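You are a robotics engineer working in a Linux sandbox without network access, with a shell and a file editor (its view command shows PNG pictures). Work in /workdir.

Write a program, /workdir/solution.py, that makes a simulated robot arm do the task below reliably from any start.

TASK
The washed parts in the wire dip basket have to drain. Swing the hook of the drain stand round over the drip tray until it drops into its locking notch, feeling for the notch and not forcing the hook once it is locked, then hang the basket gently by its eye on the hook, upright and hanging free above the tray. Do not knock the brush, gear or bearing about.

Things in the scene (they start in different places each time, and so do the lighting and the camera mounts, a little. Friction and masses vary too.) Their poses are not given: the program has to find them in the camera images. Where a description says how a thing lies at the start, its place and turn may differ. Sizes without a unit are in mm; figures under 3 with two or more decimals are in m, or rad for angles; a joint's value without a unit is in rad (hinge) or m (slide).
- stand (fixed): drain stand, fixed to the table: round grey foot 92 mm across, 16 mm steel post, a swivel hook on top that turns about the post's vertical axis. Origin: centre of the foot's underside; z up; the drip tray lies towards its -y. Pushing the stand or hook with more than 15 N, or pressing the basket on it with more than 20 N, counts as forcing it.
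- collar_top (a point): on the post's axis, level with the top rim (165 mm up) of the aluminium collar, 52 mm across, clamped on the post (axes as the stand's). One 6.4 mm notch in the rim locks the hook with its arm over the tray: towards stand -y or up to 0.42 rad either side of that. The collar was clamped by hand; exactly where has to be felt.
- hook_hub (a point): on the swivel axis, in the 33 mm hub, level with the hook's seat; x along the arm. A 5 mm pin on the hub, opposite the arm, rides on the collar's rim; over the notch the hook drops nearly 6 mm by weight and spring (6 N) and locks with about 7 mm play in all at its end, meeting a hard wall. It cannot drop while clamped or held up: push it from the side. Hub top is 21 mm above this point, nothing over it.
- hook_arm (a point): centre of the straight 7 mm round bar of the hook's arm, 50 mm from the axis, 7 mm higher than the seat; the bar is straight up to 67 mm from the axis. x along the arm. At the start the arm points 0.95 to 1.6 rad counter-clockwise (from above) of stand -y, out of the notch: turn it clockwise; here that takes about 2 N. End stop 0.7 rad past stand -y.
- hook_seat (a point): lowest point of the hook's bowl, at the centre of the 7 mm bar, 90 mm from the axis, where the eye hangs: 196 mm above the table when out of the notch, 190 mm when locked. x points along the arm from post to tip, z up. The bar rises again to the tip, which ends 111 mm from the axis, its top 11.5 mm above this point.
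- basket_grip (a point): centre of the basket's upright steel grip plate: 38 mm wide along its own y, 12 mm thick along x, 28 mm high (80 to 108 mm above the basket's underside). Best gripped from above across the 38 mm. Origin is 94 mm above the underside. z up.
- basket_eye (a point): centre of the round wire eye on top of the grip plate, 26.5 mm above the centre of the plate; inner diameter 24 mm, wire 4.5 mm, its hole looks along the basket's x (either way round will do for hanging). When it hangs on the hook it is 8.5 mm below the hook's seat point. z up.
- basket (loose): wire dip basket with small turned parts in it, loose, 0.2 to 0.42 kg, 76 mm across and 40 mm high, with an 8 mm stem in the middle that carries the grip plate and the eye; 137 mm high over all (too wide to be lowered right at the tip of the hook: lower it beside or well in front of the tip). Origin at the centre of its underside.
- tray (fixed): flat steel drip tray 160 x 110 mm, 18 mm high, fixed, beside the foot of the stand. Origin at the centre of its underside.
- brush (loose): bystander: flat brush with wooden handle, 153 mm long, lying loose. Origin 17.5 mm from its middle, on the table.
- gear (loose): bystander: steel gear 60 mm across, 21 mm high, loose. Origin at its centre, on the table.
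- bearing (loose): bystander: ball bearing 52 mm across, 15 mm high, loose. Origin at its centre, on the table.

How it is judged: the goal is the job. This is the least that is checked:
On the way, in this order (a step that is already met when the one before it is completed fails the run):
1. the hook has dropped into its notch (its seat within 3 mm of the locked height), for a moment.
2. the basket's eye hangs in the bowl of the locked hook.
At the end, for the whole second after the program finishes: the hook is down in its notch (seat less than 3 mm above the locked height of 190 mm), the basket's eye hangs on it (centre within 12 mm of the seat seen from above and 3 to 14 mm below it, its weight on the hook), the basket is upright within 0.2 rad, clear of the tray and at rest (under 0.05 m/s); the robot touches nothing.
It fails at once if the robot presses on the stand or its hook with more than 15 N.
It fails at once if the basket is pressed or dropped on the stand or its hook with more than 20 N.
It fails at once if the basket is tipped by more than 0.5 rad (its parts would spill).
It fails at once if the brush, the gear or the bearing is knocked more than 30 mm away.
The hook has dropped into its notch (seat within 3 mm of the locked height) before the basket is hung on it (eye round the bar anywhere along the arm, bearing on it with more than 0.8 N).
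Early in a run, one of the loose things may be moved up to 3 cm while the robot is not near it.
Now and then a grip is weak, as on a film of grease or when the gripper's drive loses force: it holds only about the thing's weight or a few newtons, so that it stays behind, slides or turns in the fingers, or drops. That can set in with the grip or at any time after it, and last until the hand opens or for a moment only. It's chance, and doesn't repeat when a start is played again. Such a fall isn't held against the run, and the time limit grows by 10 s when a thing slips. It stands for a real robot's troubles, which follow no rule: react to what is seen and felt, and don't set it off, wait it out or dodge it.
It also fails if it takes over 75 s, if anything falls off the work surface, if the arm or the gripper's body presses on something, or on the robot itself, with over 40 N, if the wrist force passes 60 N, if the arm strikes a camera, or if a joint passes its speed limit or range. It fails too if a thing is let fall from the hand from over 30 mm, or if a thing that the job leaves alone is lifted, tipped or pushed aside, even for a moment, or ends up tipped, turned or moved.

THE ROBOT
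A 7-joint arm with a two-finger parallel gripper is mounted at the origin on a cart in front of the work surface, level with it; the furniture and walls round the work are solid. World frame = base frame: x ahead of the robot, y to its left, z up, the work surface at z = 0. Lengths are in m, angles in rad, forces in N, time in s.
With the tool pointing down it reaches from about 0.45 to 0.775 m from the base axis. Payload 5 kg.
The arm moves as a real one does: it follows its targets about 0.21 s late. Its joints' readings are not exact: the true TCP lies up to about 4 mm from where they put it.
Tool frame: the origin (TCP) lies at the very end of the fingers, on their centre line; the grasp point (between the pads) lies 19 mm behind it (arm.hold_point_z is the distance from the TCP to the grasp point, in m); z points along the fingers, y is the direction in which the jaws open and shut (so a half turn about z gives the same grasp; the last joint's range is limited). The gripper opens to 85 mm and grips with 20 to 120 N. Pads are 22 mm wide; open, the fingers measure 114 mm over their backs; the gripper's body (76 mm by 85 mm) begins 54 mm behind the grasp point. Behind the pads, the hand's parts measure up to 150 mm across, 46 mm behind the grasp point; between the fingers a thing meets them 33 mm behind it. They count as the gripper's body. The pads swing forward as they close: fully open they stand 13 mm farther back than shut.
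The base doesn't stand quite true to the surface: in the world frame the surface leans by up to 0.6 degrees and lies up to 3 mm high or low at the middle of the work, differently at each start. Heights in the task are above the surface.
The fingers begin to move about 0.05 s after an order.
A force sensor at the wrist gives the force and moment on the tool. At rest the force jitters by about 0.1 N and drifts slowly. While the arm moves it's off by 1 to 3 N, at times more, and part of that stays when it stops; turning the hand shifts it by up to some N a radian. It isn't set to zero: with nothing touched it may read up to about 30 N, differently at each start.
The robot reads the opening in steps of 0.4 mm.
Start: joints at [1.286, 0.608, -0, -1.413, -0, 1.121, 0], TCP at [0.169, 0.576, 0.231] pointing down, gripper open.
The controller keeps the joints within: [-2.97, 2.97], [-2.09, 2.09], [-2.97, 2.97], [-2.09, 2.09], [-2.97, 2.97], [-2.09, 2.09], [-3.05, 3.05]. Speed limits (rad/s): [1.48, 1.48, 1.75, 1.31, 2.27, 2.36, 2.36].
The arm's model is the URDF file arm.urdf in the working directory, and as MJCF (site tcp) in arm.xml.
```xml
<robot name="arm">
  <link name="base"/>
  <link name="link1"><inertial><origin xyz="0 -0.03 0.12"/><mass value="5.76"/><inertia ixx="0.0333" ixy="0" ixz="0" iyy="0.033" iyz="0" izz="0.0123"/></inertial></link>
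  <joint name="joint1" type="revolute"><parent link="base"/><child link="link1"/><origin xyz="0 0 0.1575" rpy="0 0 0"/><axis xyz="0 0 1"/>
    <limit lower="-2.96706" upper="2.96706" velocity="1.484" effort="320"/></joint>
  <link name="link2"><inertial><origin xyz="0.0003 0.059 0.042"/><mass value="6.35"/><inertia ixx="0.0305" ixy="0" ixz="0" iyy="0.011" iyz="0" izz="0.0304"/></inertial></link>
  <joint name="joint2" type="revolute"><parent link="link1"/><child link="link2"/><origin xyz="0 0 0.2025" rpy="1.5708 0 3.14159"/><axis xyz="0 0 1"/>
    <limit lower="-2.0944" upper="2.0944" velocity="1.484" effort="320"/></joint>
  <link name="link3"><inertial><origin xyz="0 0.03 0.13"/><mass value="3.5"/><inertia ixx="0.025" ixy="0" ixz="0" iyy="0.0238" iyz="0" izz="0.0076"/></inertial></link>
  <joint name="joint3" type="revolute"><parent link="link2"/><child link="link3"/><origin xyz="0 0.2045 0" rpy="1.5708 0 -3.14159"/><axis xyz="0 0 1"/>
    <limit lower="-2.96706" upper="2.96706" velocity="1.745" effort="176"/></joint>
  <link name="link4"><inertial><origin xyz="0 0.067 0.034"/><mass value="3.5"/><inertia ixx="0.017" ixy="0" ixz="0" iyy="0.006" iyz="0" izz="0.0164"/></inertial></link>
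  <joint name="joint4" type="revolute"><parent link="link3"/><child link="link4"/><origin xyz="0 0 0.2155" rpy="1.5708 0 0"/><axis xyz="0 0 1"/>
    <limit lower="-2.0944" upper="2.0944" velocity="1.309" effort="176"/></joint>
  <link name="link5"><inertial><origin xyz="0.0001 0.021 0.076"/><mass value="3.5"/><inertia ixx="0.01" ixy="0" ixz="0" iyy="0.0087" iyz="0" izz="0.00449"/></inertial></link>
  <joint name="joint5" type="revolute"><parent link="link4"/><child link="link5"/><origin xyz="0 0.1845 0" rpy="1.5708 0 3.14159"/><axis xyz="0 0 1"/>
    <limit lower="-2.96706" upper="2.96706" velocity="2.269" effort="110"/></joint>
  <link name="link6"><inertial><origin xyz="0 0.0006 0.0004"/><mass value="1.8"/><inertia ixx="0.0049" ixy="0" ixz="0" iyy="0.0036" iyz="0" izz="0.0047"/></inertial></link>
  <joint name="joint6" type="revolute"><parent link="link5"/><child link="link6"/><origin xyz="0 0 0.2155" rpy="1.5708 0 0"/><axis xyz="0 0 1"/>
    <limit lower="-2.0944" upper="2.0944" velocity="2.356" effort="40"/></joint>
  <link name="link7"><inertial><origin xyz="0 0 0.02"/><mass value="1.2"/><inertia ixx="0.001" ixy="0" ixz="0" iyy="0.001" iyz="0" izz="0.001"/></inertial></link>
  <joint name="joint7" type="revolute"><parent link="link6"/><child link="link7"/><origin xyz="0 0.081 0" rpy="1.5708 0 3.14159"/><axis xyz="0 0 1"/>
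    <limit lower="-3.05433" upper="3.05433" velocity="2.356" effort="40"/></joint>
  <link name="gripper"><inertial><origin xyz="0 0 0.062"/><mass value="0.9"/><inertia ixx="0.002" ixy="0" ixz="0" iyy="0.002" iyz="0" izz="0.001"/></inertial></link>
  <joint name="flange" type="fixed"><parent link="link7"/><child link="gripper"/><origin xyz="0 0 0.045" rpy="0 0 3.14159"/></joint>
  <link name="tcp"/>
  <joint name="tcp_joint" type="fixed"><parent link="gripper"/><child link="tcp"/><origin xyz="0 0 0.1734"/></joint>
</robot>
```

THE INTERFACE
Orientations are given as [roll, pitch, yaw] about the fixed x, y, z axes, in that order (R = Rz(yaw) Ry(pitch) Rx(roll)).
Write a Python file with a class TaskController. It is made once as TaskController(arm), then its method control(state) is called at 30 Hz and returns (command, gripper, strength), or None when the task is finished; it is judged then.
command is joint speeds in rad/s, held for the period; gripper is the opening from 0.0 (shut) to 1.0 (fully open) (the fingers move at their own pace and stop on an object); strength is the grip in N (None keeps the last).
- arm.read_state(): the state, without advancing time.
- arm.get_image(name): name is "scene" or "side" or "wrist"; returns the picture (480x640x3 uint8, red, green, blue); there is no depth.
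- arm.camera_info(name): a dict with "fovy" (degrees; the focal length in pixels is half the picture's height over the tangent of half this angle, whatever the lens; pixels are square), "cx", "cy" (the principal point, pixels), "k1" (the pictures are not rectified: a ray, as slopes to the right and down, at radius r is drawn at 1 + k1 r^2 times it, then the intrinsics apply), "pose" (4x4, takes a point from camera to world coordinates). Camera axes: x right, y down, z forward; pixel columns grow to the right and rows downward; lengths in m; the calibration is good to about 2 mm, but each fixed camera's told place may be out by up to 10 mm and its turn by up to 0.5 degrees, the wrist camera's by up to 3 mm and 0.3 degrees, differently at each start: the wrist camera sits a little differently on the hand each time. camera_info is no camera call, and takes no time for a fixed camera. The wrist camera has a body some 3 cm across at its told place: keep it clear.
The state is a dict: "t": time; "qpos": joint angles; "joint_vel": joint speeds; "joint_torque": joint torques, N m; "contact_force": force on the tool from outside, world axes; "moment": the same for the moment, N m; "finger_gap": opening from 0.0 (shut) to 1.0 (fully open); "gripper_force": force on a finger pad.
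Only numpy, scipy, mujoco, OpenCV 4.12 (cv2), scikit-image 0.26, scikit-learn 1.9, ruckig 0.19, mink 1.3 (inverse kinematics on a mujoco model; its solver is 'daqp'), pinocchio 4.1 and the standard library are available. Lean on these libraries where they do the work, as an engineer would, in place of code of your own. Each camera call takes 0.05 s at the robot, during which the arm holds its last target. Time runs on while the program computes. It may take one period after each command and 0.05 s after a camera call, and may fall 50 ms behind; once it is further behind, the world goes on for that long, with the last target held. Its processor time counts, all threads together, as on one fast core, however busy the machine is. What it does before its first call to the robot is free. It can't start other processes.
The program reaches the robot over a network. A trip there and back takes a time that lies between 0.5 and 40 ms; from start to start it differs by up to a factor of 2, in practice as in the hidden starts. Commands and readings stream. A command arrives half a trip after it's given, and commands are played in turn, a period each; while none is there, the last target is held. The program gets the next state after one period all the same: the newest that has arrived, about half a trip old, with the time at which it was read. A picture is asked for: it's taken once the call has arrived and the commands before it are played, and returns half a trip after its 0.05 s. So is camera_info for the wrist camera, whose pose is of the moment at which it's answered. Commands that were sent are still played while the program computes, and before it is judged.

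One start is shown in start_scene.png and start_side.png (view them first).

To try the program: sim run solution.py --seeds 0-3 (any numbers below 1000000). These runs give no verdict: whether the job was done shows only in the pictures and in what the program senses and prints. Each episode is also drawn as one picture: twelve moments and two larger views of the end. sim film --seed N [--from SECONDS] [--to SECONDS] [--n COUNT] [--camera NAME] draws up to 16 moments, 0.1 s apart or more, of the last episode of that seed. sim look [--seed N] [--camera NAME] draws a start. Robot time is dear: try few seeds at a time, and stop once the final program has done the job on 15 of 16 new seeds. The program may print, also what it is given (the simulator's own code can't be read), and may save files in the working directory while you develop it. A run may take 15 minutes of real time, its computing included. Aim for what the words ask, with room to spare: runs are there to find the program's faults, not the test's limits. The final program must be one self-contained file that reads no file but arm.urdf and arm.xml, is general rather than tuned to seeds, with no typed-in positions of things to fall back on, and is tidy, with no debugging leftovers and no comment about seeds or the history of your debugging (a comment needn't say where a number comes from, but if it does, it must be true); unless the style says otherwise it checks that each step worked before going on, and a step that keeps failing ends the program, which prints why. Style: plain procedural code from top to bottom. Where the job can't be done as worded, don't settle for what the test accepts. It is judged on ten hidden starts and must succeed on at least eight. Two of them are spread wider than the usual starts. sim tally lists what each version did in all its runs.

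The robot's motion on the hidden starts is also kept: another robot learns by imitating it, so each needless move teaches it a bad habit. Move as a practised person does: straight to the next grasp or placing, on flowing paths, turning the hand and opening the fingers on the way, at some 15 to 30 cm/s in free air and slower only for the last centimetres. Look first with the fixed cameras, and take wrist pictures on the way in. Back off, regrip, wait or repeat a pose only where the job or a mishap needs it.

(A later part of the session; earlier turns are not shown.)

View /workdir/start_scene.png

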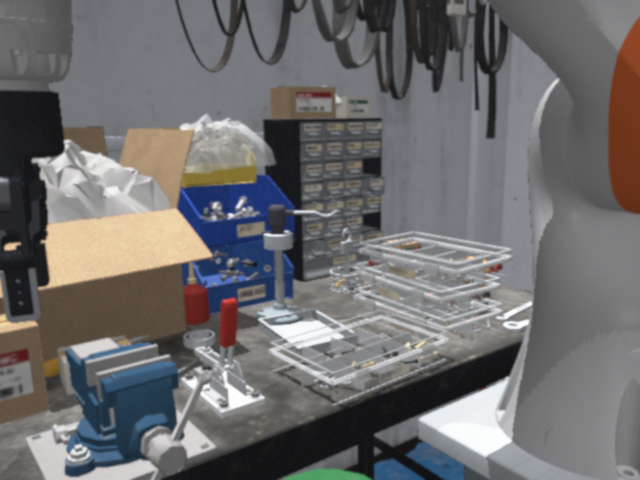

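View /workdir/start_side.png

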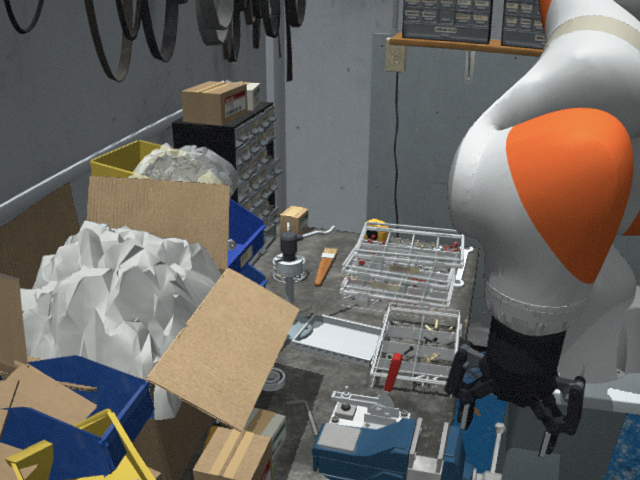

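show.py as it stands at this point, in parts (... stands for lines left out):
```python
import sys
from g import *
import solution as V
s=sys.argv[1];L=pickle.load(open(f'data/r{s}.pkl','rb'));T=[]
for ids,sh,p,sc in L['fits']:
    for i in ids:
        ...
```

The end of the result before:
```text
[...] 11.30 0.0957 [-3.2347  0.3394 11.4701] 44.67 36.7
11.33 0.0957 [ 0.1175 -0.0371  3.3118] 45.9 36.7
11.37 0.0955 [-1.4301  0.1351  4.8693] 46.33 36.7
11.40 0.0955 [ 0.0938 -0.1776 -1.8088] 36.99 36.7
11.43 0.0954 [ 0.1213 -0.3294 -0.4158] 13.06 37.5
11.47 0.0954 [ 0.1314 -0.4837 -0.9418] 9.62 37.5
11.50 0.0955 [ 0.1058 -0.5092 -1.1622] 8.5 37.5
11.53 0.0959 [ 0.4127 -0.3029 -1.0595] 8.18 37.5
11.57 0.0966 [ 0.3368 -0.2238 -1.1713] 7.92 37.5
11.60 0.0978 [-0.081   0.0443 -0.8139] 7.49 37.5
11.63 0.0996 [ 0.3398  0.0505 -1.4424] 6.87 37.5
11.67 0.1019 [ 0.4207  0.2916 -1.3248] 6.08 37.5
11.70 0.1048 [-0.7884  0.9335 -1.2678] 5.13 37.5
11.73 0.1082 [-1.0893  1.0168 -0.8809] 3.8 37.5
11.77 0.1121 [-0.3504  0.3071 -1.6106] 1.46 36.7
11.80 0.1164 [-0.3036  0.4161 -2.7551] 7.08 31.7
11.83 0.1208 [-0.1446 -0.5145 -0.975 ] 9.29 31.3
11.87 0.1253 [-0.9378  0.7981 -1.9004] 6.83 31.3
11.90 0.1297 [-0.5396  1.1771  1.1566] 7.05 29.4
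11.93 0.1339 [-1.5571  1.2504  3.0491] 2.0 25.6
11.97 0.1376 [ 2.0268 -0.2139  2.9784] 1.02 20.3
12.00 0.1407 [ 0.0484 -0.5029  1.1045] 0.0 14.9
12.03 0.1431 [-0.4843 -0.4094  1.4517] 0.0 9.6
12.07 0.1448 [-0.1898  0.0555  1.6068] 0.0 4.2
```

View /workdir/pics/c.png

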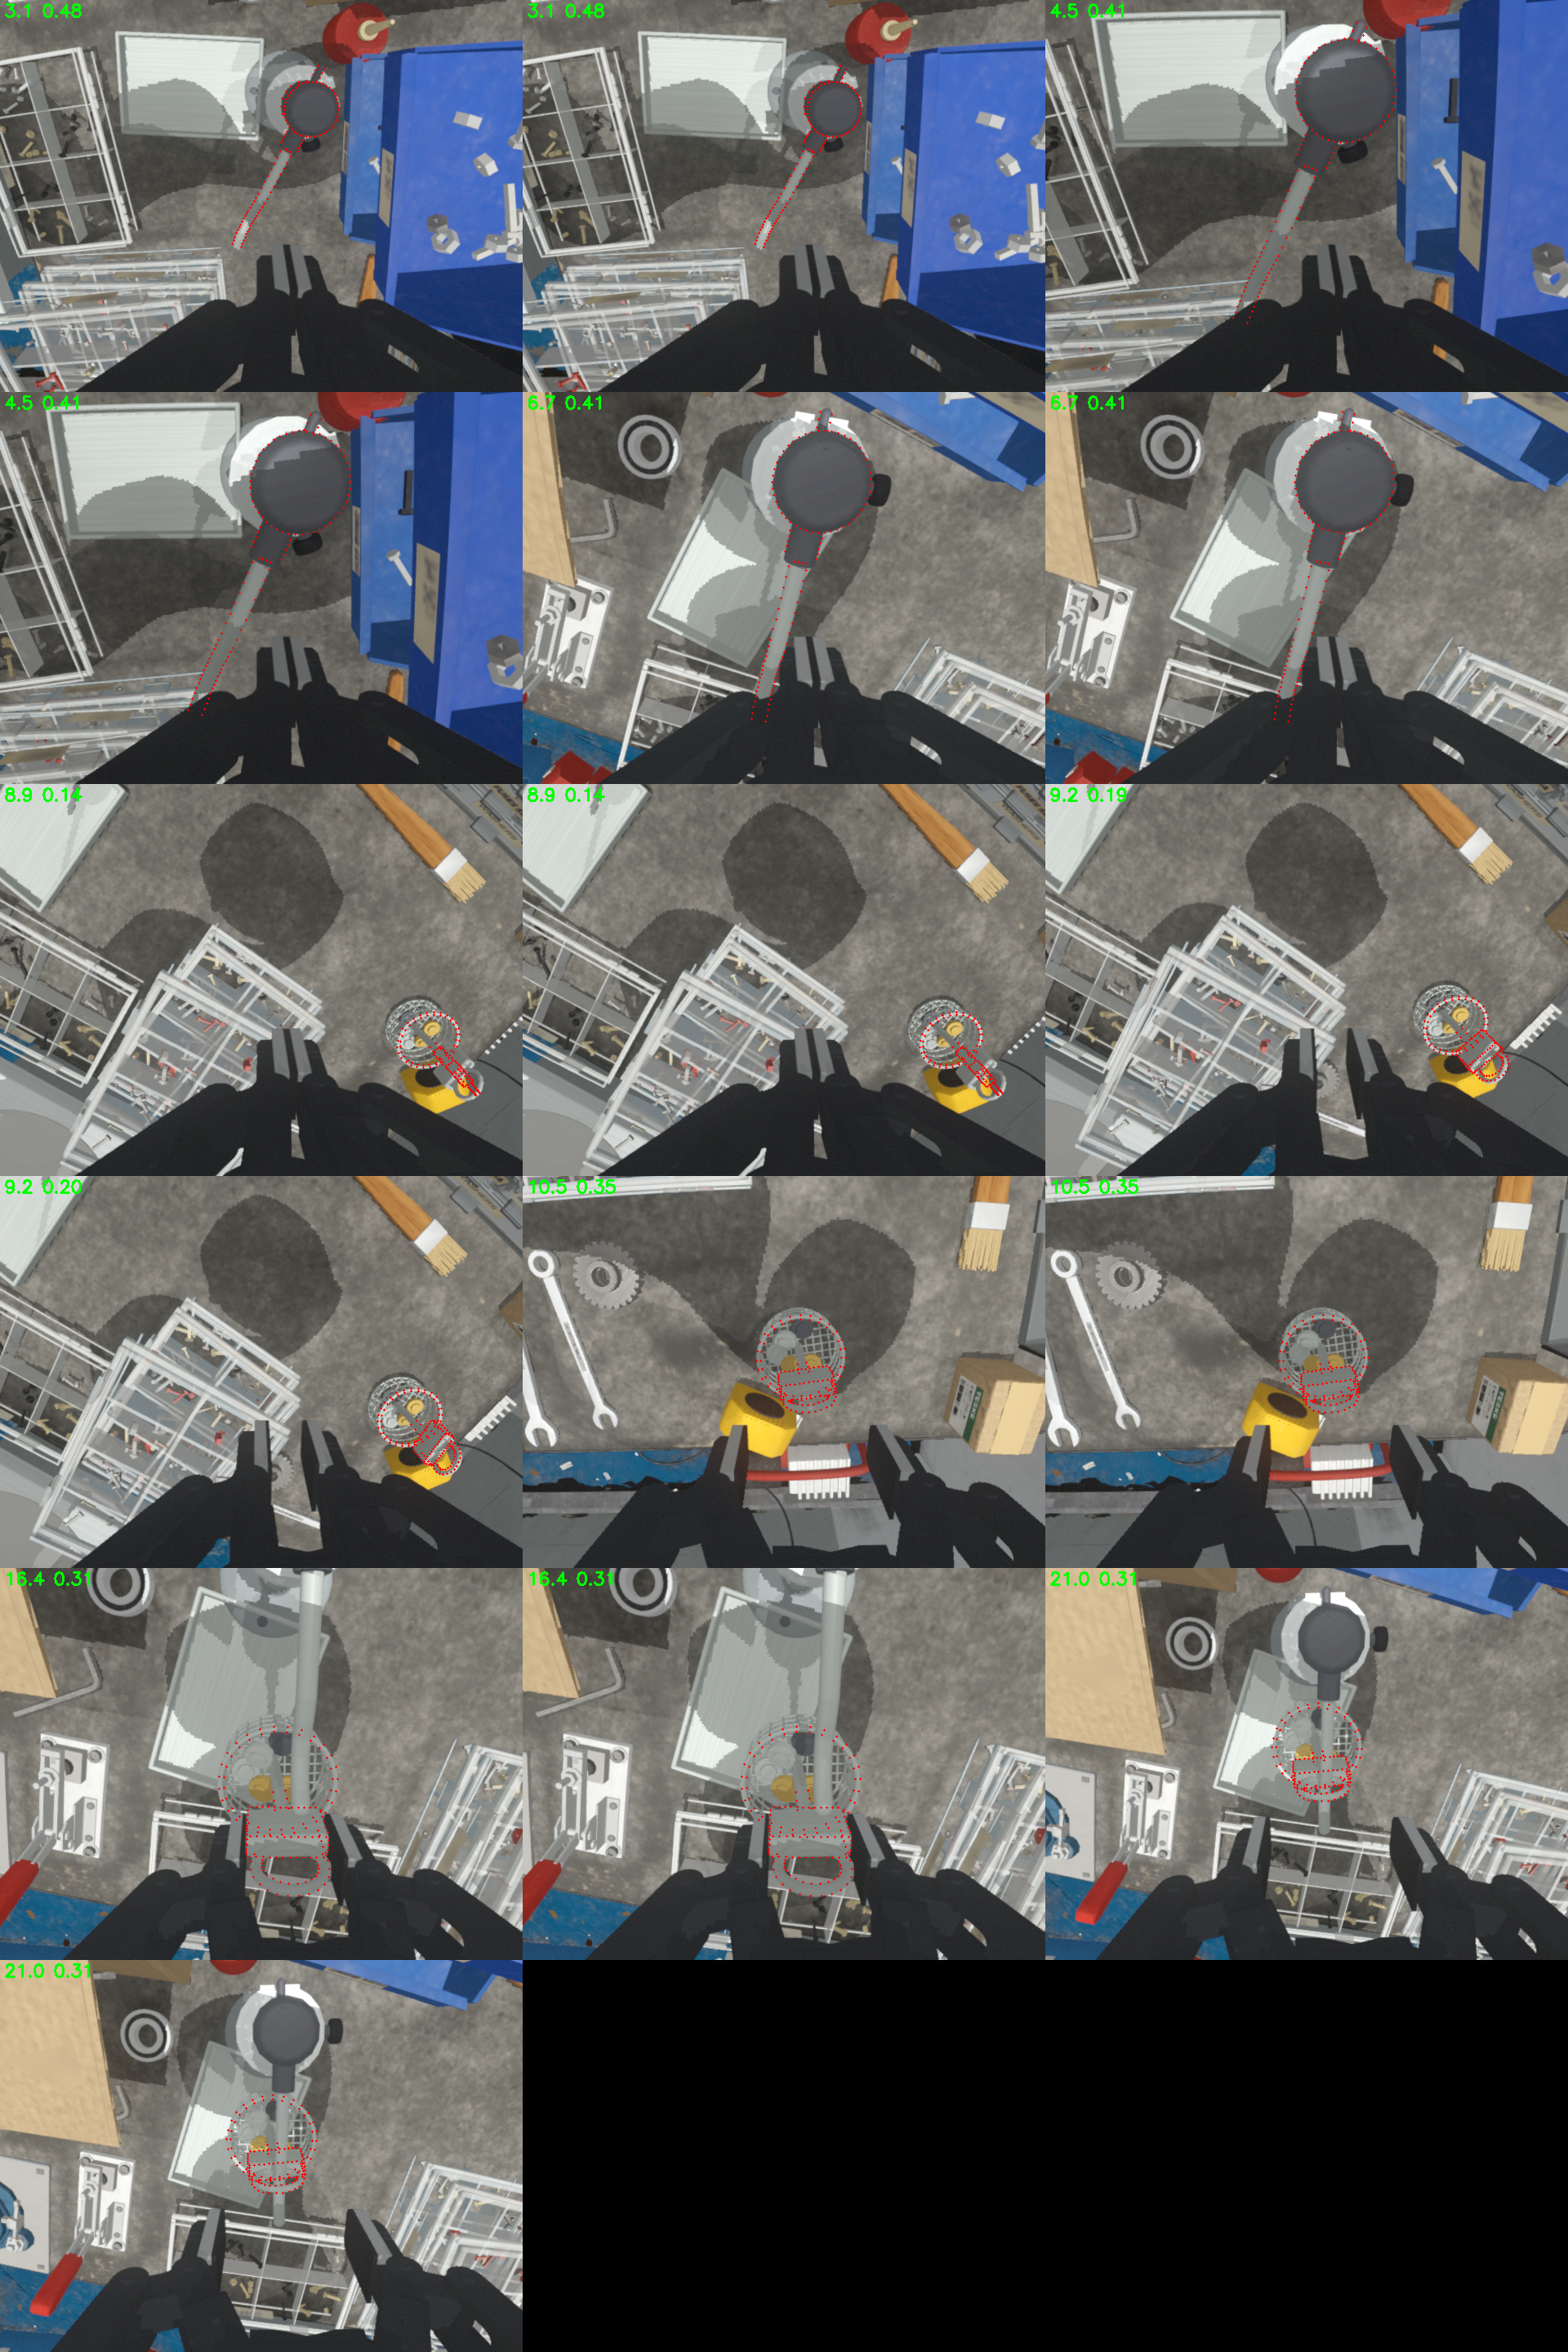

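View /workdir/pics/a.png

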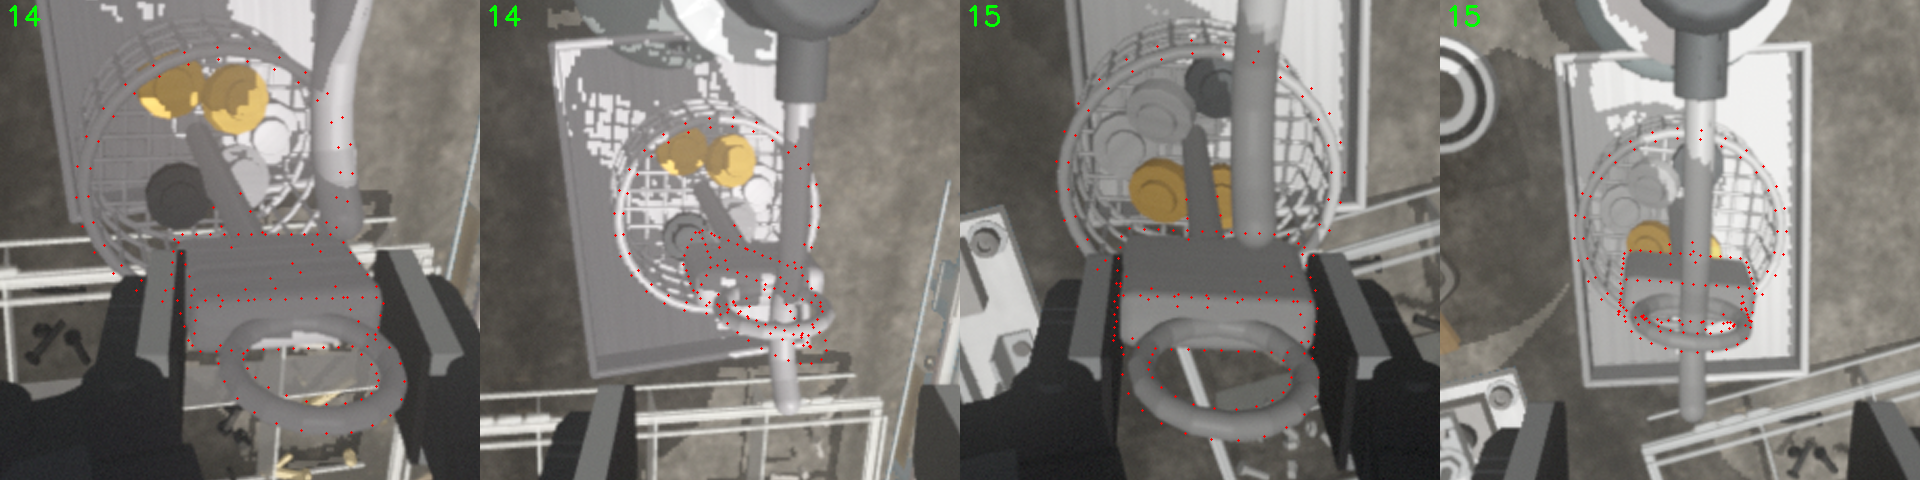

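```bash
cd /workdir; python3 - <<'E'
from ed import *
import ed
B("A thing's pose is",'"""\nfrom',"A pose is (x, y, z, yaw, pitch, roll). With no pitch or roll, a thing stands upright and the hand\npoints straight down.\n")
R("TURN_RATE = 1.4","TURN_RATE = 1.3")
R("WRIST_RANGE = 2.8\n","")
R('''BASKET = np.vstack([BODY, PLATE, EYE[EYE[:, 2] > 0.113]])
''','''BASKET = np.vstack([BODY, PLATE, EYE[EYE[:, 2] > 0.113]])
# Over the bright tray the rim may be darker than its ground.
RAISED_BASKET = np.vstack([circle(40, 36.5, 32, 1.6), STEM, PLATE, EYE[EYE[:, 2] > 0.113]])
''')
i=ed.s.index("# ---------------------------------------------------------------- matching")
ed.s=ed.s[:i]+'''# ---------------------------------------------------------------- poses

def pose_of(x=0.0, y=0.0, z=0.0, yaw=0.0, pitch=0.0, roll=0.0):
    return np.array([x, y, z, yaw, pitch, roll], float)


def turn_of(pose):
    return Rotation.from_euler("ZYX", pose[..., 3:])


def raised(pose, distance):
    """The pose (or poses) moved up its own upright axis."""
    moved = pose.copy()
    moved[..., :3] += turn_of(pose).apply([0, 0, distance])
    return moved


def raised_to(pose, height):
    return raised(pose, (height - pose[2]) / np.prod(np.cos(pose[4:])))


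def heading(angle):
    return np.array([np.cos(angle), np.sin(angle)])


def nearest_turn(angle, reference, period=2 * np.pi):
    return reference + (angle - reference + period / 2) % period - period / 2


def apart(poses, pose):
    """Distance as seen from above."""
    return np.linalg.norm(poses[..., :2] - pose[:2], axis=-1)


def steps(limit, step):
    return np.arange(-limit, limit + step / 2, step)


def grid(poses, **offsets):
    """All poses made by adding the given offsets to the named coordinates."""
    axes = [offsets.get(name, [0.0]) for name in ("x", "y", "z", "yaw", "pitch", "roll")]
    shifts = np.stack(np.meshgrid(*axes), -1).reshape(-1, 1, 6)
    return (shifts + poses).reshape(-1, 6)


def around(poses, limit, step, **offsets):
    return grid(poses, x=steps(limit, step), y=steps(limit, step), **offsets)


def within_reach(height, step):
    poses = around(pose_of(z=height), 0.78, step)
    return poses[(poses[:, 0] > 0.38) & (apart(poses, pose_of()) < 0.78)]


# ---------------------------------------------------------------- matching shapes to pictures

def to_pixels(camera, x, y, z):
    z = np.maximum(z, 0.01)
    x, y = x / z, y / z
    focal = float(240 / np.tan(np.radians(camera["fovy"]) / 2))
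    scale = focal * (1 + float(camera["k1"]) * np.minimum(x * x + y * y, 1.2))
    return x * scale + float(camera["cx"]), y * scale + float(camera["cy"])


def project(camera, frame, points):
    return np.column_stack(to_pixels(camera, *((points - frame[:3, 3]) @ frame[:3, :3]).T))


def make_view(image, camera, frame, hidden=()):
    """A picture's edge fields (sharp and blurred), with the camera that took it."""
    grey = np.sqrt(cv2.cvtColor(image, cv2.COLOR_RGB2GRAY).astype(np.float32))
    clear = np.ones(grey.shape, np.float32)
    for polygon in hidden:
        cv2.fillConvexPoly(clear, polygon, 0.0)
    view = dict(camera, pose=np.array(frame))
    for field, blur, faint in (("sharp", 0.8, 0.18), ("blurred", 2.0, 0.15)):
        smooth = cv2.GaussianBlur(grey, (0, 0), blur)
        gx, gy = (cv2.Sobel(smooth, -1, *order, scale=0.125) for order in ((1, 0), (0, 1)))
        weight = clear / (cv2.magnitude(gx, gy) + faint)
        view[field] = cv2.merge([gx * weight, gy * weight])
    return view


def outline(view, shape, poses):
    """Pixels, picture normals and visibility of a shape's samples at each pose."""
    to_camera = view["pose"][:3, :3].T
    turn = (to_camera @ turn_of(poses).as_matrix()).astype(np.float32).transpose(1, 0, 2)
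    origin = (to_camera @ (poses[:, :3] - view["pose"][:3, 3]).T).astype(np.float32)
    point = turn @ shape[:, :3].T + origin[:, :, None]
    (x, y, z), (tx, ty, tz) = point, turn @ shape[:, 3:6].T
    normal = np.stack([ty * z - tz * y, tz * x - tx * z, tx * y - ty * x])
    normal /= np.sqrt((normal * normal).sum(0)) + 1e-9
    visible = ((turn @ shape[:, 8:].T) * point).sum(0) <= 0
    return to_pixels(view, *(point + shape[:, 6] * normal)), normal, visible


def match(view, shape, poses, field="sharp"):
    """How well the shape's edges at each pose agree with the picture, from about 0 to 1."""
    sign = -np.sign(shape[:, 6]) * shape[:, 7]
    scores = []
    for batch in np.array_split(poses, 1 + len(poses) * len(shape) // 40000):
        (u, v), normal, visible = outline(view, shape, batch)
        gradient = cv2.remap(view[field], u, v, cv2.INTER_LINEAR)
        across = gradient[..., 0] * normal[0] + gradient[..., 1] * normal[1]
        along = gradient[..., 0] * normal[1] - gradient[..., 1] * normal[0]
        agree = np.where(sign == 0, np.abs(across), sign * across) - 0.5 * np.abs(along)
        scores.append((agree * visible).sum(1) / visible.sum(1))
        if len(scores) % 16 == 0:
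            yield
    return np.concatenate(scores)


def best_of(view, shape, poses, field="sharp"):
    return poses[(yield from match(view, shape, poses, field)).argmax()]


def refine(view, shape, starts, spread):
    """Best pose near the starts, by a shrinking cloud of trials; returns it and its score."""
    random = np.random.default_rng(0)
    trials = np.vstack([starts, random.choice(starts, 900) + random.normal(size=(900, 6)) * spread])
    for _ in range(10):
        scores = yield from match(view, shape, trials)
        best = trials[np.argsort(-scores)[:25]]
        scatter = random.multivariate_normal(np.zeros(6), 0.5 * np.cov(best.T), 200)
        trials = np.vstack([best, random.choice(best[:8], 200) + scatter])
    yield
    return best[0], scores.max()


def fit(view, shape, poses, spread):
    """Refine the best of the given poses; returns the pose found and its score."""
    scores = yield from match(view, shape, poses, "blurred")
    return (yield from refine(view, shape, poses[np.argsort(-scores)[:20]], spread))


def along_sight(view, pose, distances):
    """The pose, shifted by each distance along the camera's line of sight to it."""
    sight = pose[:3] - view["pose"][:3, 3]
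    return pose + np.outer(distances, pose_of(*sight / np.linalg.norm(sight)))


def peaks(poses, scores, count):
    """The best poses that lie apart from one another."""
    poses = poses[np.argsort(-scores)[:2000]]
    found = []
    while len(poses) and len(found) < count:
        found.append(poses[0])
        poses = poses[apart(poses, poses[0]) > 0.006]
    return found


# ---------------------------------------------------------------- the robot

def connect(arm):
    model = mujoco.MjModel.from_xml_path("arm.xml")
    robot = SimpleNamespace(
        arm=arm, ordered=mink.Configuration(model), measured=mink.Configuration(model),
        hand_task=mink.FrameTask("tcp", "site", position_cost=1.0, orientation_cost=0.1),
        elbow_task=mink.PostureTask(model, cost=0.02 * ELBOW),
        limits=[mink.ConfigurationLimit(model, gain=0.5, min_distance_from_limits=0.02)],
        states=[arm.read_state()], camera=arm.camera_info("wrist"),
        goal=pose_of(), strokes=[], gap=FULL_GAP)
    joints = np.array(robot.states[0]["qpos"])
    robot.ordered.update(joints)
    robot.mount = np.linalg.inv(tool_frame(robot, joints)) @ robot.camera["pose"]
    robot.goal = hand_pose(robot)
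    return robot


def tool_frame(robot, joints):
    robot.measured.update(np.array(joints))
    return robot.measured.get_transform_frame_to_world("tcp", "site").as_matrix()


def hand_pose(robot):
    frame = tool_frame(robot, robot.states[-1]["qpos"])
    yaw, pitch, roll = (Rotation.from_matrix(frame[:3, :3]) * DOWN).as_euler("ZYX")
    return pose_of(*frame[:3, 3], nearest_turn(yaw, ordered_pose(robot)[3]), pitch, roll)


def share_left(stroke):
    profile = stroke.profile
    return profile.at_time(profile.duration)[0][0] - profile.at_time(stroke.time)[0][0]


def time_left(stroke):
    return stroke.profile.duration - stroke.time


def ordered_pose(robot):
    """The goal, less what the strokes under way have yet to cover: one flows into the next."""
    return robot.goal - sum(stroke.shift * share_left(stroke) for stroke in robot.strokes)


def next_command(robot):
    for stroke in robot.strokes:
        stroke.time += PERIOD
    robot.strokes = [stroke for stroke in robot.strokes if time_left(stroke) > 0]
    pose = ordered_pose(robot)
    robot.hand_task.set_target(mink.SE3.from_rotation_and_translation(
        mink.SO3.from_matrix((turn_of(pose) * DOWN).as_matrix()), pose[:3]))
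    # Towards the end of the last joint's range the elbow swings out and takes over some turn.
    twist = pose[3] - np.arctan2(pose[1], pose[0])
    robot.elbow_task.set_target(ELBOW * np.sign(twist) * max(abs(twist) - 2.5, 0.0) ** 2)
    speeds = mink.solve_ik(robot.ordered, [robot.hand_task, robot.elbow_task], PERIOD, "daqp",
                           damping=1e-8, limits=robot.limits)
    speeds /= max(1.0, np.max(np.abs(speeds) / JOINT_SPEEDS))
    robot.ordered.integrate_inplace(speeds, PERIOD)
    return speeds, robot.gap / FULL_GAP, GRIP_FORCE


def add_stroke(robot, shift, wanted):
    stroke = SimpleNamespace(shift=shift, wanted=wanted, profile=ruckig.Trajectory(1), time=0.0)
    ruckig.Ruckig(1).calculate(wanted, stroke.profile)
    robot.strokes.append(stroke)
    robot.goal = robot.goal + shift * share_left(stroke)
    return stroke


def start_move(robot, goal, speed):
    """Add a straight stroke from the last goal to this one."""
    shift = goal - robot.goal
    rate = 1 / max(np.linalg.norm(shift[:3]) / speed, np.abs(shift[3:]).max() / TURN_RATE, 0.02)
    wanted = ruckig.InputParameter(1)
    wanted.current_position, wanted.target_position = [0.0], [1.0]
    wanted.max_velocity, wanted.max_acceleration, wanted.max_jerk = [rate], [3 * rate], [20 * rate]
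    return add_stroke(robot, shift, wanted)


def finish(stroke, overlap=0.0):
    """Wait for a stroke, returning `overlap` seconds early so that the next one blends in."""
    while time_left(stroke) > overlap:
        yield


def move(robot, goal, speed, overlap=0.0):
    yield from finish(start_move(robot, goal, speed), overlap)


def brake(robot):
    """Bring the strokes under way to a smooth stop."""
    strokes = robot.strokes
    robot.goal, robot.strokes = ordered_pose(robot), []
    for stroke in strokes:
        wanted = stroke.wanted
        _, wanted.current_velocity, wanted.current_acceleration = stroke.profile.at_time(stroke.time)
        wanted.control_interface = ruckig.ControlInterface.Velocity
        add_stroke(robot, stroke.shift, wanted)


def halt(robot):
    """Stop dead on a contact, taking back the way that was ordered but not yet gone."""
    robot.goal, robot.strokes = hand_pose(robot), []


def pause(seconds):
    for _ in range(round(seconds / PERIOD)):
        yield


def felt_force(robot, count):
    return np.mean([state["contact_force"] for state in robot.states[-count:]], axis=0)


def pad_forces(robot, count):
    return [state["gripper_force"] for state in robot.states[-count:]]


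def finger_gap(robot):
    return robot.states[-1]["finger_gap"] * FULL_GAP


def bumps(robot, motion):
    """Make a motion, stopping at once if the hand or its load meets something; says if it did."""
    free = felt_force(robot, 6)
    for _ in motion:
        if np.linalg.norm(felt_force(robot, 2) - free) > BUMP_FORCE:
            halt(robot)
            return True
        yield
    return False


def fixed_view(robot, name):
    camera = robot.arm.camera_info(name)
    return make_view(robot.arm.get_image(name), camera, camera["pose"])


def wrist_view(robot):
    """A wrist picture with the fingers blanked out, posed at the moment it was taken."""
    image = robot.arm.get_image("wrist")
    states = robot.states[-4:] + [robot.arm.read_state()]
    time = states[-1]["t"] - SHUTTER_LEAD
    joints_at = interp1d([s["t"] for s in states], [s["qpos"] for s in states], axis=0)
    tool = tool_frame(robot, joints_at(time))
    inner = finger_gap(robot) / 2
    pad = np.array(list(product((0.0, 0.013), (inner, inner + 0.018), (-0.06, 0.002))))
    links = np.array(list(product((0.0, 0.02), (inner, 0.08), (-0.06, -0.033))))
    hidden = [cv2.convexHull(np.int32(project(robot.camera, robot.mount, box * (1, side, 1))))
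              for box in (pad, links) for side in (1, -1)]
    view = make_view(image, robot.camera, tool @ robot.mount, hidden)
    return dict(view, time=time, tips=tool[:3, 3])


# ---------------------------------------------------------------- locking the hook

def find_hook(scene, side):
    """Rough pose of the hook from the fixed cameras, whose told places are put right by it."""
    in_scene, score = yield from fit(scene, STAND, within_reach(SEAT_HEIGHT, 0.005),
                                     pose_of(0.003, 0.003, 0.002))
    if score < STAND_SCORE:
        raise Failure("the drain stand is not to be seen")
    poses = grid(along_sight(scene, in_scene, steps(0.21, 0.003)), z=steps(0.036, 0.003))
    in_side = yield from best_of(side, STAND, poses[np.abs(poses[:, 2] - SEAT_HEIGHT) < 0.04])

    places = [view["pose"][:3, 3] for view in (scene, side)]
    sights = [in_scene[:3] - places[0], in_side[:3] - places[1]]
    across = [np.eye(3) - np.outer(sight, sight) / (sight @ sight) for sight in sights]
    hub = np.linalg.solve(sum(across), across[0] @ places[0] + across[1] @ places[1])
    hub[2] = SEAT_HEIGHT
    for place, sideways in zip(places, across):
        place += sideways @ (hub - place)
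    poses = grid(pose_of(*hub), z=steps(0.002, 0.002), yaw=np.arange(0, 2 * np.pi, 0.02))
    scores = (yield from match(scene, BAR, poses)) + (yield from match(side, BAR, poses))
    return pose_of(*hub, poses[scores.argmax(), 3])


def facing_post(hook, angle, radius, rise):
    """Pose at a bearing and distance from the post, turned so that its x points at the post."""
    return pose_of(*hook[:2] + radius * heading(angle), hook[2] + rise, angle - np.pi)


def behind_arm(hook, rise):
    return facing_post(hook, hook[3] + (PUSH_OFFSET + 0.012) / PUSH_RADIUS, PUSH_RADIUS, rise)


def hook_close_up(robot, hook):
    """The hook as seen from the pushing pose, which is the same before and after the swing."""
    poses = around(hook, 0.006, 0.001, z=steps(0.012, 0.003), yaw=steps(0.08, 0.04))
    hook, score = yield from fit(wrist_view(robot), HOOK, poses, pose_of(5e-4, 5e-4, 0.0015, 0.02))
    if score < HOOK_SCORE:
        raise Failure("the hook is not beside the fingers")
    return hook


def reach_hook(robot, hook, approach):
    """Bring the shut fingers down behind the hook's arm; returns its pose and the tray's bearing."""
    yield from finish(approach, overlap=0.3)
    start_move(robot, behind_arm(hook, 0.05), 0.1)
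    yield from finish(approach, overlap=0.1)
    view = wrist_view(robot)
    poses = around(hook, 0.04, 0.002, yaw=steps(0.12, 0.06))
    hook, score = yield from fit(view, HOOK, poses, pose_of(0.001, 0.001, yaw=0.03))
    note("first", hook, score)
    if score < HOOK_SCORE:
        raise Failure("the wrist camera does not see the hook where the fixed cameras did")
    yield from move(robot, behind_arm(hook, 0.04), 0.1, overlap=0.45)
    descent = start_move(robot, behind_arm(hook, -0.018), 0.12)
    poses = grid(hook, z=[-SEAT_HEIGHT], yaw=np.arange(-1.7, -0.85, 0.01))
    tray = yield from best_of(view, TRAY, poses, "blurred")
    yield from finish(descent)
    return (yield from hook_close_up(robot, hook)), tray[3]


def push_round(robot, hook, tray):
    """Push the arm clockwise, slowly where the notch may be, to a wall; returns its bearing."""
    lead = PUSH_OFFSET / PUSH_RADIUS
    unloaded = felt_force(robot, 10)
    angle, speed = robot.goal[3] + np.pi, 0.0
    while angle - lead > tray - END_STOP:
        free_way = (angle - lead - tray - NOTCH_SPREAD) * PUSH_RADIUS
        speed = min(speed + 0.3 * PERIOD, np.clip(4 * free_way, FEEL_SPEED, SWING_SPEED))
        before = facing_post(hook, angle, PUSH_RADIUS, 0)
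        angle -= speed * PERIOD / PUSH_RADIUS
        robot.goal += facing_post(hook, angle, PUSH_RADIUS, 0) - before
        yield
        backwards = heading(angle + np.pi / 2)
        resistance = (felt_force(robot, 2) - unloaded)[:2] @ backwards
        if min(pad_forces(robot, 2)) > WALL_PAD_FORCE or resistance > BUMP_FORCE:
            halt(robot)
            robot.goal[:2] += 0.001 * backwards
            return robot.goal[3] + np.pi - lead
    raise Failure("the hook swung past the tray without meeting the notch's wall")


def lock_hook(robot, hook, tray):
    """Swing the hook until it is felt to stop and seen to have dropped; returns its new pose."""
    for _ in range(TRIES):
        angle = yield from push_round(robot, hook, tray)
        yield from pause(0.1)
        seen = yield from hook_close_up(robot, pose_of(*hook[:3], angle))
        note("lock", seen, "drop", hook[2] - seen[2], "felt", angle - seen[3], "rel", seen[3] - tray)
        if hook[2] - seen[2] > NOTCH_DEPTH / 2:
            # Once the fingers leave, the hook settles back from the wall.
            return seen + pose_of(yaw=NOTCH_PLAY / 2)
    raise Failure("the hook keeps stopping without dropping into its notch")


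# ---------------------------------------------------------------- finding the basket

def rate_places(views):
    """Places where the basket may stand, and how much each looks like it to a fixed camera."""
    places = within_reach(0.0, 0.003)
    rated, ratings = [], []
    for view in views:
        scores = yield from match(view, FAR_RIM, places)
        rated.append(grid(places[np.argsort(-scores)[:1500]], yaw=np.arange(0, np.pi, 0.3)))
        ratings.append((yield from match(view, FAR_BASKET, rated[-1])))
    return np.vstack(rated), np.concatenate(ratings)


def in_sight(camera, frame, places, margin):
    """Which of the places have their basket's rim at least a margin inside the wrist picture."""
    u, v = project(camera, frame, places[..., :3] + [0, 0, RIM_HEIGHT]).T
    return (np.abs(u - 320) < 320 - 2 * margin) & (v > margin) & (v < 420 - 2 * margin)


def search_basket(view, places):
    """The upright basket in a wrist picture near the given places, or None."""
    scores = yield from match(view, BODY, places)
    poses = around(peaks(places, scores, 12), 0.003, 0.001, z=steps(0.006, 0.003))
    scores = yield from match(view, BODY, poses)
    rims = along_sight(view, raised(poses[scores.argmax()], RIM_HEIGHT), steps(0.015, 0.003))
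    poses = grid(raised(rims, -RIM_HEIGHT), yaw=steps(np.pi / 2, 0.04))
    order = np.argsort(-(yield from match(view, BASKET, poses)))
    basket, score = yield from refine(view, BASKET, poses[order[:20]], pose_of(7e-4, 7e-4, 0.002, 0.04))
    note("  search", scores.max(), score, basket)
    return basket if min(score, scores.max()) > BASKET_SCORE else None


def find_basket(robot, places, ratings):
    """Head for the likeliest place, looking on the way, until the wrist camera sees the basket."""
    everywhere = within_reach(0.0, 0.003)
    yaw = robot.goal[3]
    for _ in range(3 * TRIES):
        place = places[ratings.argmax()]
        lookout = pose_of(*place[:2] - 0.03 * heading(yaw), LOOK_HEIGHT, yaw)
        while intrusion(robot, lookout, KEEP_OUT) > 0:
            lookout[:2] *= 0.99
        stroke = start_move(robot, lookout, 0.17)
        yield from pause(0.15)
        while time_left(stroke) > 0.1:
            frame = tool_frame(robot, robot.states[-1]["qpos"]) @ robot.mount
            if in_sight(robot.camera, frame, place, 70).all():
                break
            yield
        view = wrist_view(robot)
        robot.gap = OPEN_GAP
        note("find", place, ratings.max())
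        basket = yield from search_basket(view, everywhere[in_sight(view, view["pose"], everywhere, 20)])
        if basket is not None:
            return basket
        ratings = ratings - 0.06 * in_sight(view, view["pose"], places, 40)
    raise Failure("no upright basket is to be seen")


def find_again(robot, view):
    """After a mishap: look for the basket under the hand, at any height, then farther afield."""
    heights = np.arange(0.0, robot.goal[2] - 0.1, 0.012)
    basket = yield from search_basket(view, around(pose_of(*robot.goal[:2]), 0.12, 0.003, z=heights))
    if basket is not None:
        return basket
    rise = start_move(robot, pose_of(*robot.goal[:2], LOOK_HEIGHT, robot.goal[3]), 0.2)
    places, ratings = yield from rate_places([fixed_view(robot, name) for name in FIXED_CAMERAS])
    yield from finish(rise, overlap=0.3)
    return (yield from find_basket(robot, places, ratings - 0.3 * apart(places, robot.goal)))


# ---------------------------------------------------------------- gripping it

def intrusion(robot, pose, boxes):
    """How far the hand, taken as balls with a margin, reaches into any of the boxes."""
    balls = np.vstack([HAND_BALLS, (*robot.mount[:3, 3], CAMERA_ROOM)])
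    centres = (pose[:3] + (turn_of(pose) * DOWN).apply(balls[:, :3]))[:, None]
    room = np.linalg.norm(centres - np.clip(centres, boxes[:, 0], boxes[:, 1]), axis=2)
    return max(np.max(balls[:, 3:] - room), 0.0)


def grip_on(basket, yaw, pitch, roll):
    pads = pose_of(*basket[:2], basket[2] + GRIP_HEIGHT + 0.01, yaw, pitch, roll)
    return raised(pads, -0.01)


def choose_grip(robot, basket, hook):
    """The grip, either way round and leaning if need be, with room for the hand and least turning."""
    bar = [facing_post(hook, hook[3], radius, TIP_RISE)[:3] for radius in np.linspace(0, 0.107, 12)]
    boxes = np.vstack([KEEP_OUT, [(point - 0.004, point + 0.004) for point in bar],
                       [(hook[:3] - (0.026, 0.026, SEAT_HEIGHT), hook[:3] + 0.026)]])

    def cost(grip):
        turning = abs(grip[3] - robot.goal[3]) + abs(grip[3] - (hook[3] - np.pi))
        return turning + 35 * np.abs(grip[4:]).sum() + 1000 * intrusion(robot, grip, boxes)

    yaws = nearest_turn(basket[3] + np.array([0, np.pi]), np.arctan2(basket[1], basket[0]))
    turns = product(yaws, (0, -0.06, -0.12, -0.18), steps(0.28, 0.04))
    grip = min((grip_on(basket, *turn) for turn in turns), key=cost)
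    note("choose", grip[3:], intrusion(robot, grip, boxes))
    if intrusion(robot, grip, boxes) > 0.01:
        raise Failure("there is no room for the hand where the basket stands")
    return grip


def grip_is_firm(robot):
    return max(pad_forces(robot, 2)) > GRIP_FORCE / 2 and finger_gap(robot) > PLATE_WIDTH - 0.004


def grip_basket(robot, basket, hook):
    """Come down over the grip plate, with a last look on the way in, and close on it."""
    grip = choose_grip(robot, basket, hook)
    yield from move(robot, raised_to(grip, basket[2] + HOVER_HEIGHT), 0.15, overlap=0.2)
    while apart(ordered_pose(robot), robot.goal) > 0.004:
        yield
    basket = yield from search_basket(wrist_view(robot), around(basket, 0.04, 0.002))
    if basket is None:
        raise Mishap("the basket is not under the hand")
    grip = grip_on(basket, nearest_turn(basket[3], grip[3], np.pi), *grip[4:])
    over = raised_to(grip, robot.goal[2])
    lined_up = apart(over, robot.goal) < 0.008 and abs(over[3] - robot.goal[3]) < 0.25
    yield from move(robot, over, 0.1, overlap=1.0 if lined_up else 0.2)
    tight = np.abs(grip[4:]).max() > 0.15
    if (yield from bumps(robot, move(robot, grip, 0.05 if tight else 0.11))):
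        raise Mishap("something is in the way of the fingers")
    for gap in np.linspace(OPEN_GAP, PLATE_WIDTH - 0.003, 10):
        robot.gap = gap
        yield
    robot.gap = 0.0
    yield from pause(0.2)
    if finger_gap(robot) > PLATE_WIDTH + 0.005 or not grip_is_firm(robot):
        raise Mishap("the fingers have no firm hold on the grip plate")
    return grip


# ---------------------------------------------------------------- hanging it up

def holding(robot, motion):
    """Make a motion for as long as the basket is between the fingers."""
    for _ in motion:
        if finger_gap(robot) < PLATE_WIDTH / 2:
            brake(robot)
            raise Mishap("the basket slipped out of the fingers")
        yield


def set_down(robot, grip):
    """Lower the basket where it was gripped, allowing for its having slid in the fingers."""
    if robot.goal[2] > grip[2] + 0.04:
        yield from move(robot, raised(grip, 0.04), 0.15, overlap=0.2)
    yield from bumps(robot, move(robot, grip, 0.03))


def lift(robot, grip, height):
    """Raise the basket, setting it straight down again if the grip gives on the way up."""
    for _ in move(robot, raised_to(grip, height), FAST, overlap=0.45):
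        if not grip_is_firm(robot):
            brake(robot)
            yield from set_down(robot, grip)
            raise Mishap("the grip gave while lifting")
        yield


def way_to_hook(start, hook, tray):
    """Points from the start round the post to a spot over the tray, well in front of the tip."""
    outward = heading(np.clip(hook[3], tray - 0.15, tray + 0.15))
    over_tray = hook[:2] + LOWERING_RADIUS * outward
    between = (start - hook[:2]) / apart(start, hook) + outward
    between /= np.linalg.norm(between)
    if ((start + over_tray) / 2 - hook[:2]) @ between > 0.12:
        return [start, over_tray]
    return [start, hook[:2] + 0.14 * between, over_tray]


def carry(robot, way, yaw):
    """Follow the points at the present height, turning the hand on the way."""
    turn = start_move(robot, pose_of(*robot.goal[:3], yaw, *robot.goal[4:]), FAST)
    length = np.linalg.norm(np.diff(way, axis=0), axis=1).sum()
    speed = np.clip(length / max(time_left(turn) - 0.8, PERIOD), 0.15, FAST)
    for point in way[1:]:
        yield from move(robot, pose_of(*point, *robot.goal[2:]), speed, overlap=0.45)
    yield from pause(0.1)
    yield from finish(turn, overlap=0.8)


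def basket_in_hand(robot, view):
    """Pose of the held basket's eye, with its place counted from the finger tips."""
    tips = pose_of(*view["tips"], robot.goal[3])
    poses = around(tips, 0.006, 0.0015, z=np.arange(-0.024, 0.007, 0.002), pitch=steps(0.3, 0.06))
    basket, score = yield from fit(view, RAISED_BASKET, raised(poses, -GRIP_HEIGHT),
                                   pose_of(0.001, 0.001, 0.001, 0.04, 0.01, 0.01))
    eye = raised(basket, EYE_HEIGHT) - tips
    note("held", eye, score)
    if score < BASKET_SCORE or np.abs(eye[3:]).max() > 0.25:
        raise Mishap("the basket has turned in the fingers")
    return eye


def thread_eye(robot, hook):
    """Thread the eye over the tip and lower it until the hook takes the weight."""
    view = wrist_view(robot)
    eye = yield from basket_in_hand(robot, view)
    hook = yield from best_of(view, HOOK, grid(hook, yaw=steps(0.7 * NOTCH_PLAY, 0.003)))
    offset = pose_of(*-eye[:3], 0.0, *robot.goal[4:])
    in_front = facing_post(hook, hook[3], FRONT_RADIUS, TIP_RISE) + offset
    at_tip = facing_post(hook, hook[3], TIP_RADIUS, TIP_RISE) + offset
    in_bowl = facing_post(hook, hook[3], SEAT_RADIUS, -0.001) + offset
    lined_up = np.linalg.norm(in_front[:3] - robot.goal[:3]) < 0.008
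    yield from move(robot, in_front, 0.1, overlap=1.0 if lined_up else 0.3)
    for goal, overlap in ((at_tip, 0.45), (in_bowl, 0.3)):
        if (yield from bumps(robot, move(robot, goal, 0.04, overlap))):
            raise Mishap("the eye caught on the hook")
    carrying = felt_force(robot, 10)[2]
    start_move(robot, in_bowl - pose_of(z=0.016), 0.012)
    while robot.strokes and felt_force(robot, 2)[2] - carrying < SEATED_FORCE:
        yield
    halt(robot)
    note("seated", robot.goal[2] + eye[2] - hook[2])
    if felt_force(robot, 2)[2] - carrying < SEATED_FORCE / 2:
        raise Mishap("the hook did not take the basket's weight")


def hang_basket(robot, grip, hook, tray):
    """Take the gripped basket to the hook and seat it; if that fails, put it back where it stood."""
    front = facing_post(hook, hook[3], FRONT_RADIUS, TIP_RISE - (EYE_HEIGHT - GRIP_HEIGHT))
    front[4:] = grip[4:]
    height = max(CARRY_HEIGHT, grip[2] + 0.05) if apart(grip, front) > 0.08 else front[2]
    yield from lift(robot, grip, height)
    way = way_to_hook(robot.goal[:2], hook, tray)
    yield from carry(robot, way, front[3])
    over_tray = pose_of(*way[-1], *front[2:])
    yield from move(robot, over_tray, 0.2, overlap=0.45)
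    yield from move(robot, front, 0.1)
    try:
        yield from thread_eye(robot, hook)
    except Mishap:
        yield from move(robot, pose_of(*front[:2], *robot.goal[2:]), 0.04, overlap=0.2)
        yield from move(robot, over_tray, 0.1, overlap=0.3)
        yield from move(robot, pose_of(*way[-1], height, *front[3:]), 0.2, overlap=0.3)
        yield from carry(robot, way[::-1], grip[3])
        yield from set_down(robot, grip)
        raise


def let_go(robot, hook):
    """Open the fingers and draw them up, clear of the basket and, near it, of the stand."""
    robot.gap = OPEN_GAP
    yield from pause(0.1 + (OPEN_GAP - finger_gap(robot)) / FINGER_SPEED)
    clear = LOOK_HEIGHT if apart(robot.goal, hook) < 0.19 else HOVER_HEIGHT + 0.01
    yield from move(robot, raised_to(robot.goal, max(robot.goal[2], clear)), 0.15)


def hanging_eye(view, hook):
    """Pose of the basket's eye if it is seen hanging in the hook's bowl, or None."""
    seat = facing_post(hook, hook[3], SEAT_RADIUS, -EYE_DROP)
    poses = around(seat, 0.003, 0.0015, yaw=steps(0.3, 0.15), pitch=steps(0.09, 0.03),
                   roll=steps(0.09, 0.03))
    basket, score = yield from fit(view, RAISED_BASKET, raised(poses, -EYE_HEIGHT),
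                                   pose_of(0.001, 0.001, 0.002, 0.05, 0.01, 0.01))
    note("hung", raised(basket, EYE_HEIGHT) - seat, score)
    return raised(basket, EYE_HEIGHT) if score > BASKET_SCORE else None


# ---------------------------------------------------------------- the job

def do_job(robot):
    views = [fixed_view(robot, name) for name in FIXED_CAMERAS]
    hook = yield from find_hook(*views)
    robot.gap = 0.0
    approach = start_move(robot, behind_arm(hook, 0.08), FAST)
    places, ratings = yield from rate_places(views)
    hook, tray = yield from reach_hook(robot, hook, approach)
    hook = yield from lock_hook(robot, hook, tray)
    yield from move(robot, behind_arm(hook, LOOK_HEIGHT - hook[2]), 0.2, overlap=0.45)

    # From afar the stand and the tray are easily taken for the basket.
    ratings -= 0.08 * (apart(places, facing_post(hook, tray, 0.07, 0)) < 0.18)
    basket = yield from find_basket(robot, places, ratings)
    for _ in range(TRIES):
        try:
            grip = yield from grip_basket(robot, basket, hook)
            yield from holding(robot, hang_basket(robot, grip, hook, tray))
        except Mishap as mishap:
            print(f"Mishap: {mishap}.")
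            note("at", hand_pose(robot))
        yield from let_go(robot, hook)
        view = wrist_view(robot)
        if (yield from hanging_eye(view, hook)) is not None:
            print("Done: the hook is locked and the basket hangs on it.")
            for _ in range(24): #DEV
                wrist_view(robot) #DEV
                yield #DEV
            return
        basket = yield from find_again(robot, view)
    raise Failure(f"the basket is not on the hook after {TRIES} tries")


'''+ed.s[ed.s.index("class TaskController"):]
R("FULL_GAP = 0.085\n",'FULL_GAP = 0.085\nFINGER_SPEED = 0.14\nELBOW = np.eye(7)[2]    # picks out the joint that swings the elbow\nDOWN = Rotation.from_euler("x", np.pi)\nFIXED_CAMERAS = ("scene", "side")\n')
R("EYE_HEIGHT = 0.1205\n","END_STOP = 0.7\nRIM_HEIGHT = 0.040\nEYE_HEIGHT = 0.1205\nEYE_DROP = 0.0085       # of the hanging eye's centre below the seat\n")
R("FRONT_RADIUS = TIP_RADIUS + 0.022\n","FRONT_RADIUS = 0.133    # from the post, where the eye is lined up with the tip\nLOWERING_RADIUS = 0.165  # from the post, where the basket's rim passes the tip\n")
R("WALL_PAD_FORCE = 1.5","WALL_PAD_FORCE = 1.3")
R("HOOK_SCORE = 0.15 ","STAND_SCORE = 0.2\nHOOK_SCORE = 0.2  ")
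R("(0.485, -0.01, 0.143)]])\n",'''(0.485, -0.01, 0.143)]])
# Palm, wrist and finger links as balls (centre in the tool frame, radius with a margin).
HAND_BALLS = np.array([(0, 0, -0.1, 0.045), (0, 0, -0.25, 0.06),
                       (0, 0.055, -0.095, 0.02), (0, -0.055, -0.095, 0.02),
                       (0, 0.048, -0.055, 0.02), (0, -0.048, -0.055, 0.02)])
CAMERA_ROOM = 0.03
''')
W()
E
sed -i 's/^def refine(views,shape,pose,spread)/def refine(view,shape,pose,spread)/; s/_rf(views,/_rf(view,/; s/\[v\[.id.\] for v in views\]/[view["id"]]/' wrap.txt
cat > t.py <<'E'
from g import *
import solution as V
from solution import *
from scipy.optimize import differential_evolution as de
V.note=lambda *a:None
for s in (2,3,4,5,6,7,8,9,11,12,13,14,15):
    L=pickle.load(open(f'data/r{s}.pkl','rb'));p=L['pics'][-2];v=make_view(*p[:4]);T=p[2]@np.linalg.inv(L['mount']);v['tips']=T[:3,3];yaw=np.arctan2(T[1,0],T[0,0])
    t0=time.process_time();e=run(basket_in_hand(SimpleNamespace(goal=pose_of(yaw=yaw)),v));t0=time.process_time()-t0;tips=pose_of(*v['tips'],yaw)
    f=lambda X:-run(match(v,RAISED_BASKET,raised(X.T+tips,-EYE_HEIGHT)));c=pose_of(z=.027);w=pose_of(.007,.007,.009,.2,.12,.15)
    r=min((de(f,np.c_[c-w,c+w],vectorized=True,updating='deferred',polish=False,popsize=50,maxiter=200,tol=.003,recombination=.95,strategy='rand1bin',seed=k) for k in range(2)),key=lambda r:r.fun)
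    print(s,e,-f(e[:,None]).round(3),'|',r.x,round(-r.fun,3),round(t0,2))
E
export OMP_NUM_THREADS=1 OPENBLAS_NUM_THREADS=1; python3 t.py
```

```text
2 [-0.0052  0.0024  0.0194 -0.0209 -0.0912  0.0053] [0.3] | [-0.0051  0.0023  0.0196 -0.021  -0.0903  0.0055] 0.3 0.11
3 [ 0.0015 -0.0006  0.0309 -0.0138  0.0252 -0.0115] [0.247] | [-0.0024 -0.0021  0.025  -0.0008 -0.0443  0.1097] 0.295 0.11
4 [-0.0009  0.0008  0.0271  0.0211 -0.0209  0.0017] [0.355] | [-0.0009  0.0009  0.0272  0.0151 -0.0189  0.001 ] 0.354 0.1
5 [-0.0002 -0.0005  0.0278 -0.0156 -0.0132  0.0071] [0.386] | [-0.     -0.0006  0.028  -0.0184 -0.012   0.0074] 0.386 0.11
6 [-0.0008 -0.0006  0.0226  0.0066 -0.0098  0.0023] [0.413] | [-0.0008 -0.0006  0.0226  0.008  -0.0104  0.0025] 0.412 0.1
7 [ 0.0007  0.0017  0.0287  0.0141 -0.0015  0.011 ] [0.324] | [ 0.0006  0.0017  0.0285  0.0145 -0.0018  0.0117] 0.325 0.1
8 [ 0.0025  0.0023  0.0271  0.0789 -0.0077 -0.0116] [0.318] | [ 0.0025  0.0023  0.027   0.0796 -0.0078 -0.0112] 0.318 0.09
9 [-0.0009 -0.0002  0.0274 -0.0007 -0.0171  0.0007] [0.403] | [-0.0009 -0.0002  0.0274 -0.0013 -0.0181  0.0003] 0.403 0.1
11 [-0.0017 -0.0001  0.0273  0.0365 -0.0186 -0.0067] [0.395] | [-0.0022 -0.0002  0.0264  0.0627 -0.0266 -0.0051] 0.4 0.1
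12 [-0.0017  0.0008  0.0217 -0.0104 -0.0104 -0.0025] [0.351] | [-0.0017  0.0008  0.0217 -0.0099 -0.0103 -0.0022] 0.351 0.1
13 [-0.0017 -0.0013  0.0265  0.0243 -0.0272  0.0068] [0.342] | [-0.0016 -0.0013  0.0267  0.0256 -0.0263  0.0067] 0.342 0.1
14 [-0.0013  0.0021  0.0269 -0.1093 -0.0073  0.0016] [0.292] | [-0.0013  0.0022  0.027  -0.1073 -0.0084 -0.0001] 0.292 0.1
15 [ 0.0033  0.0033  0.0299 -0.0046  0.0037  0.0062] [0.36] | [ 0.0033  0.0033  0.0299 -0.0043  0.0046  0.0065] 0.359 0.1
```

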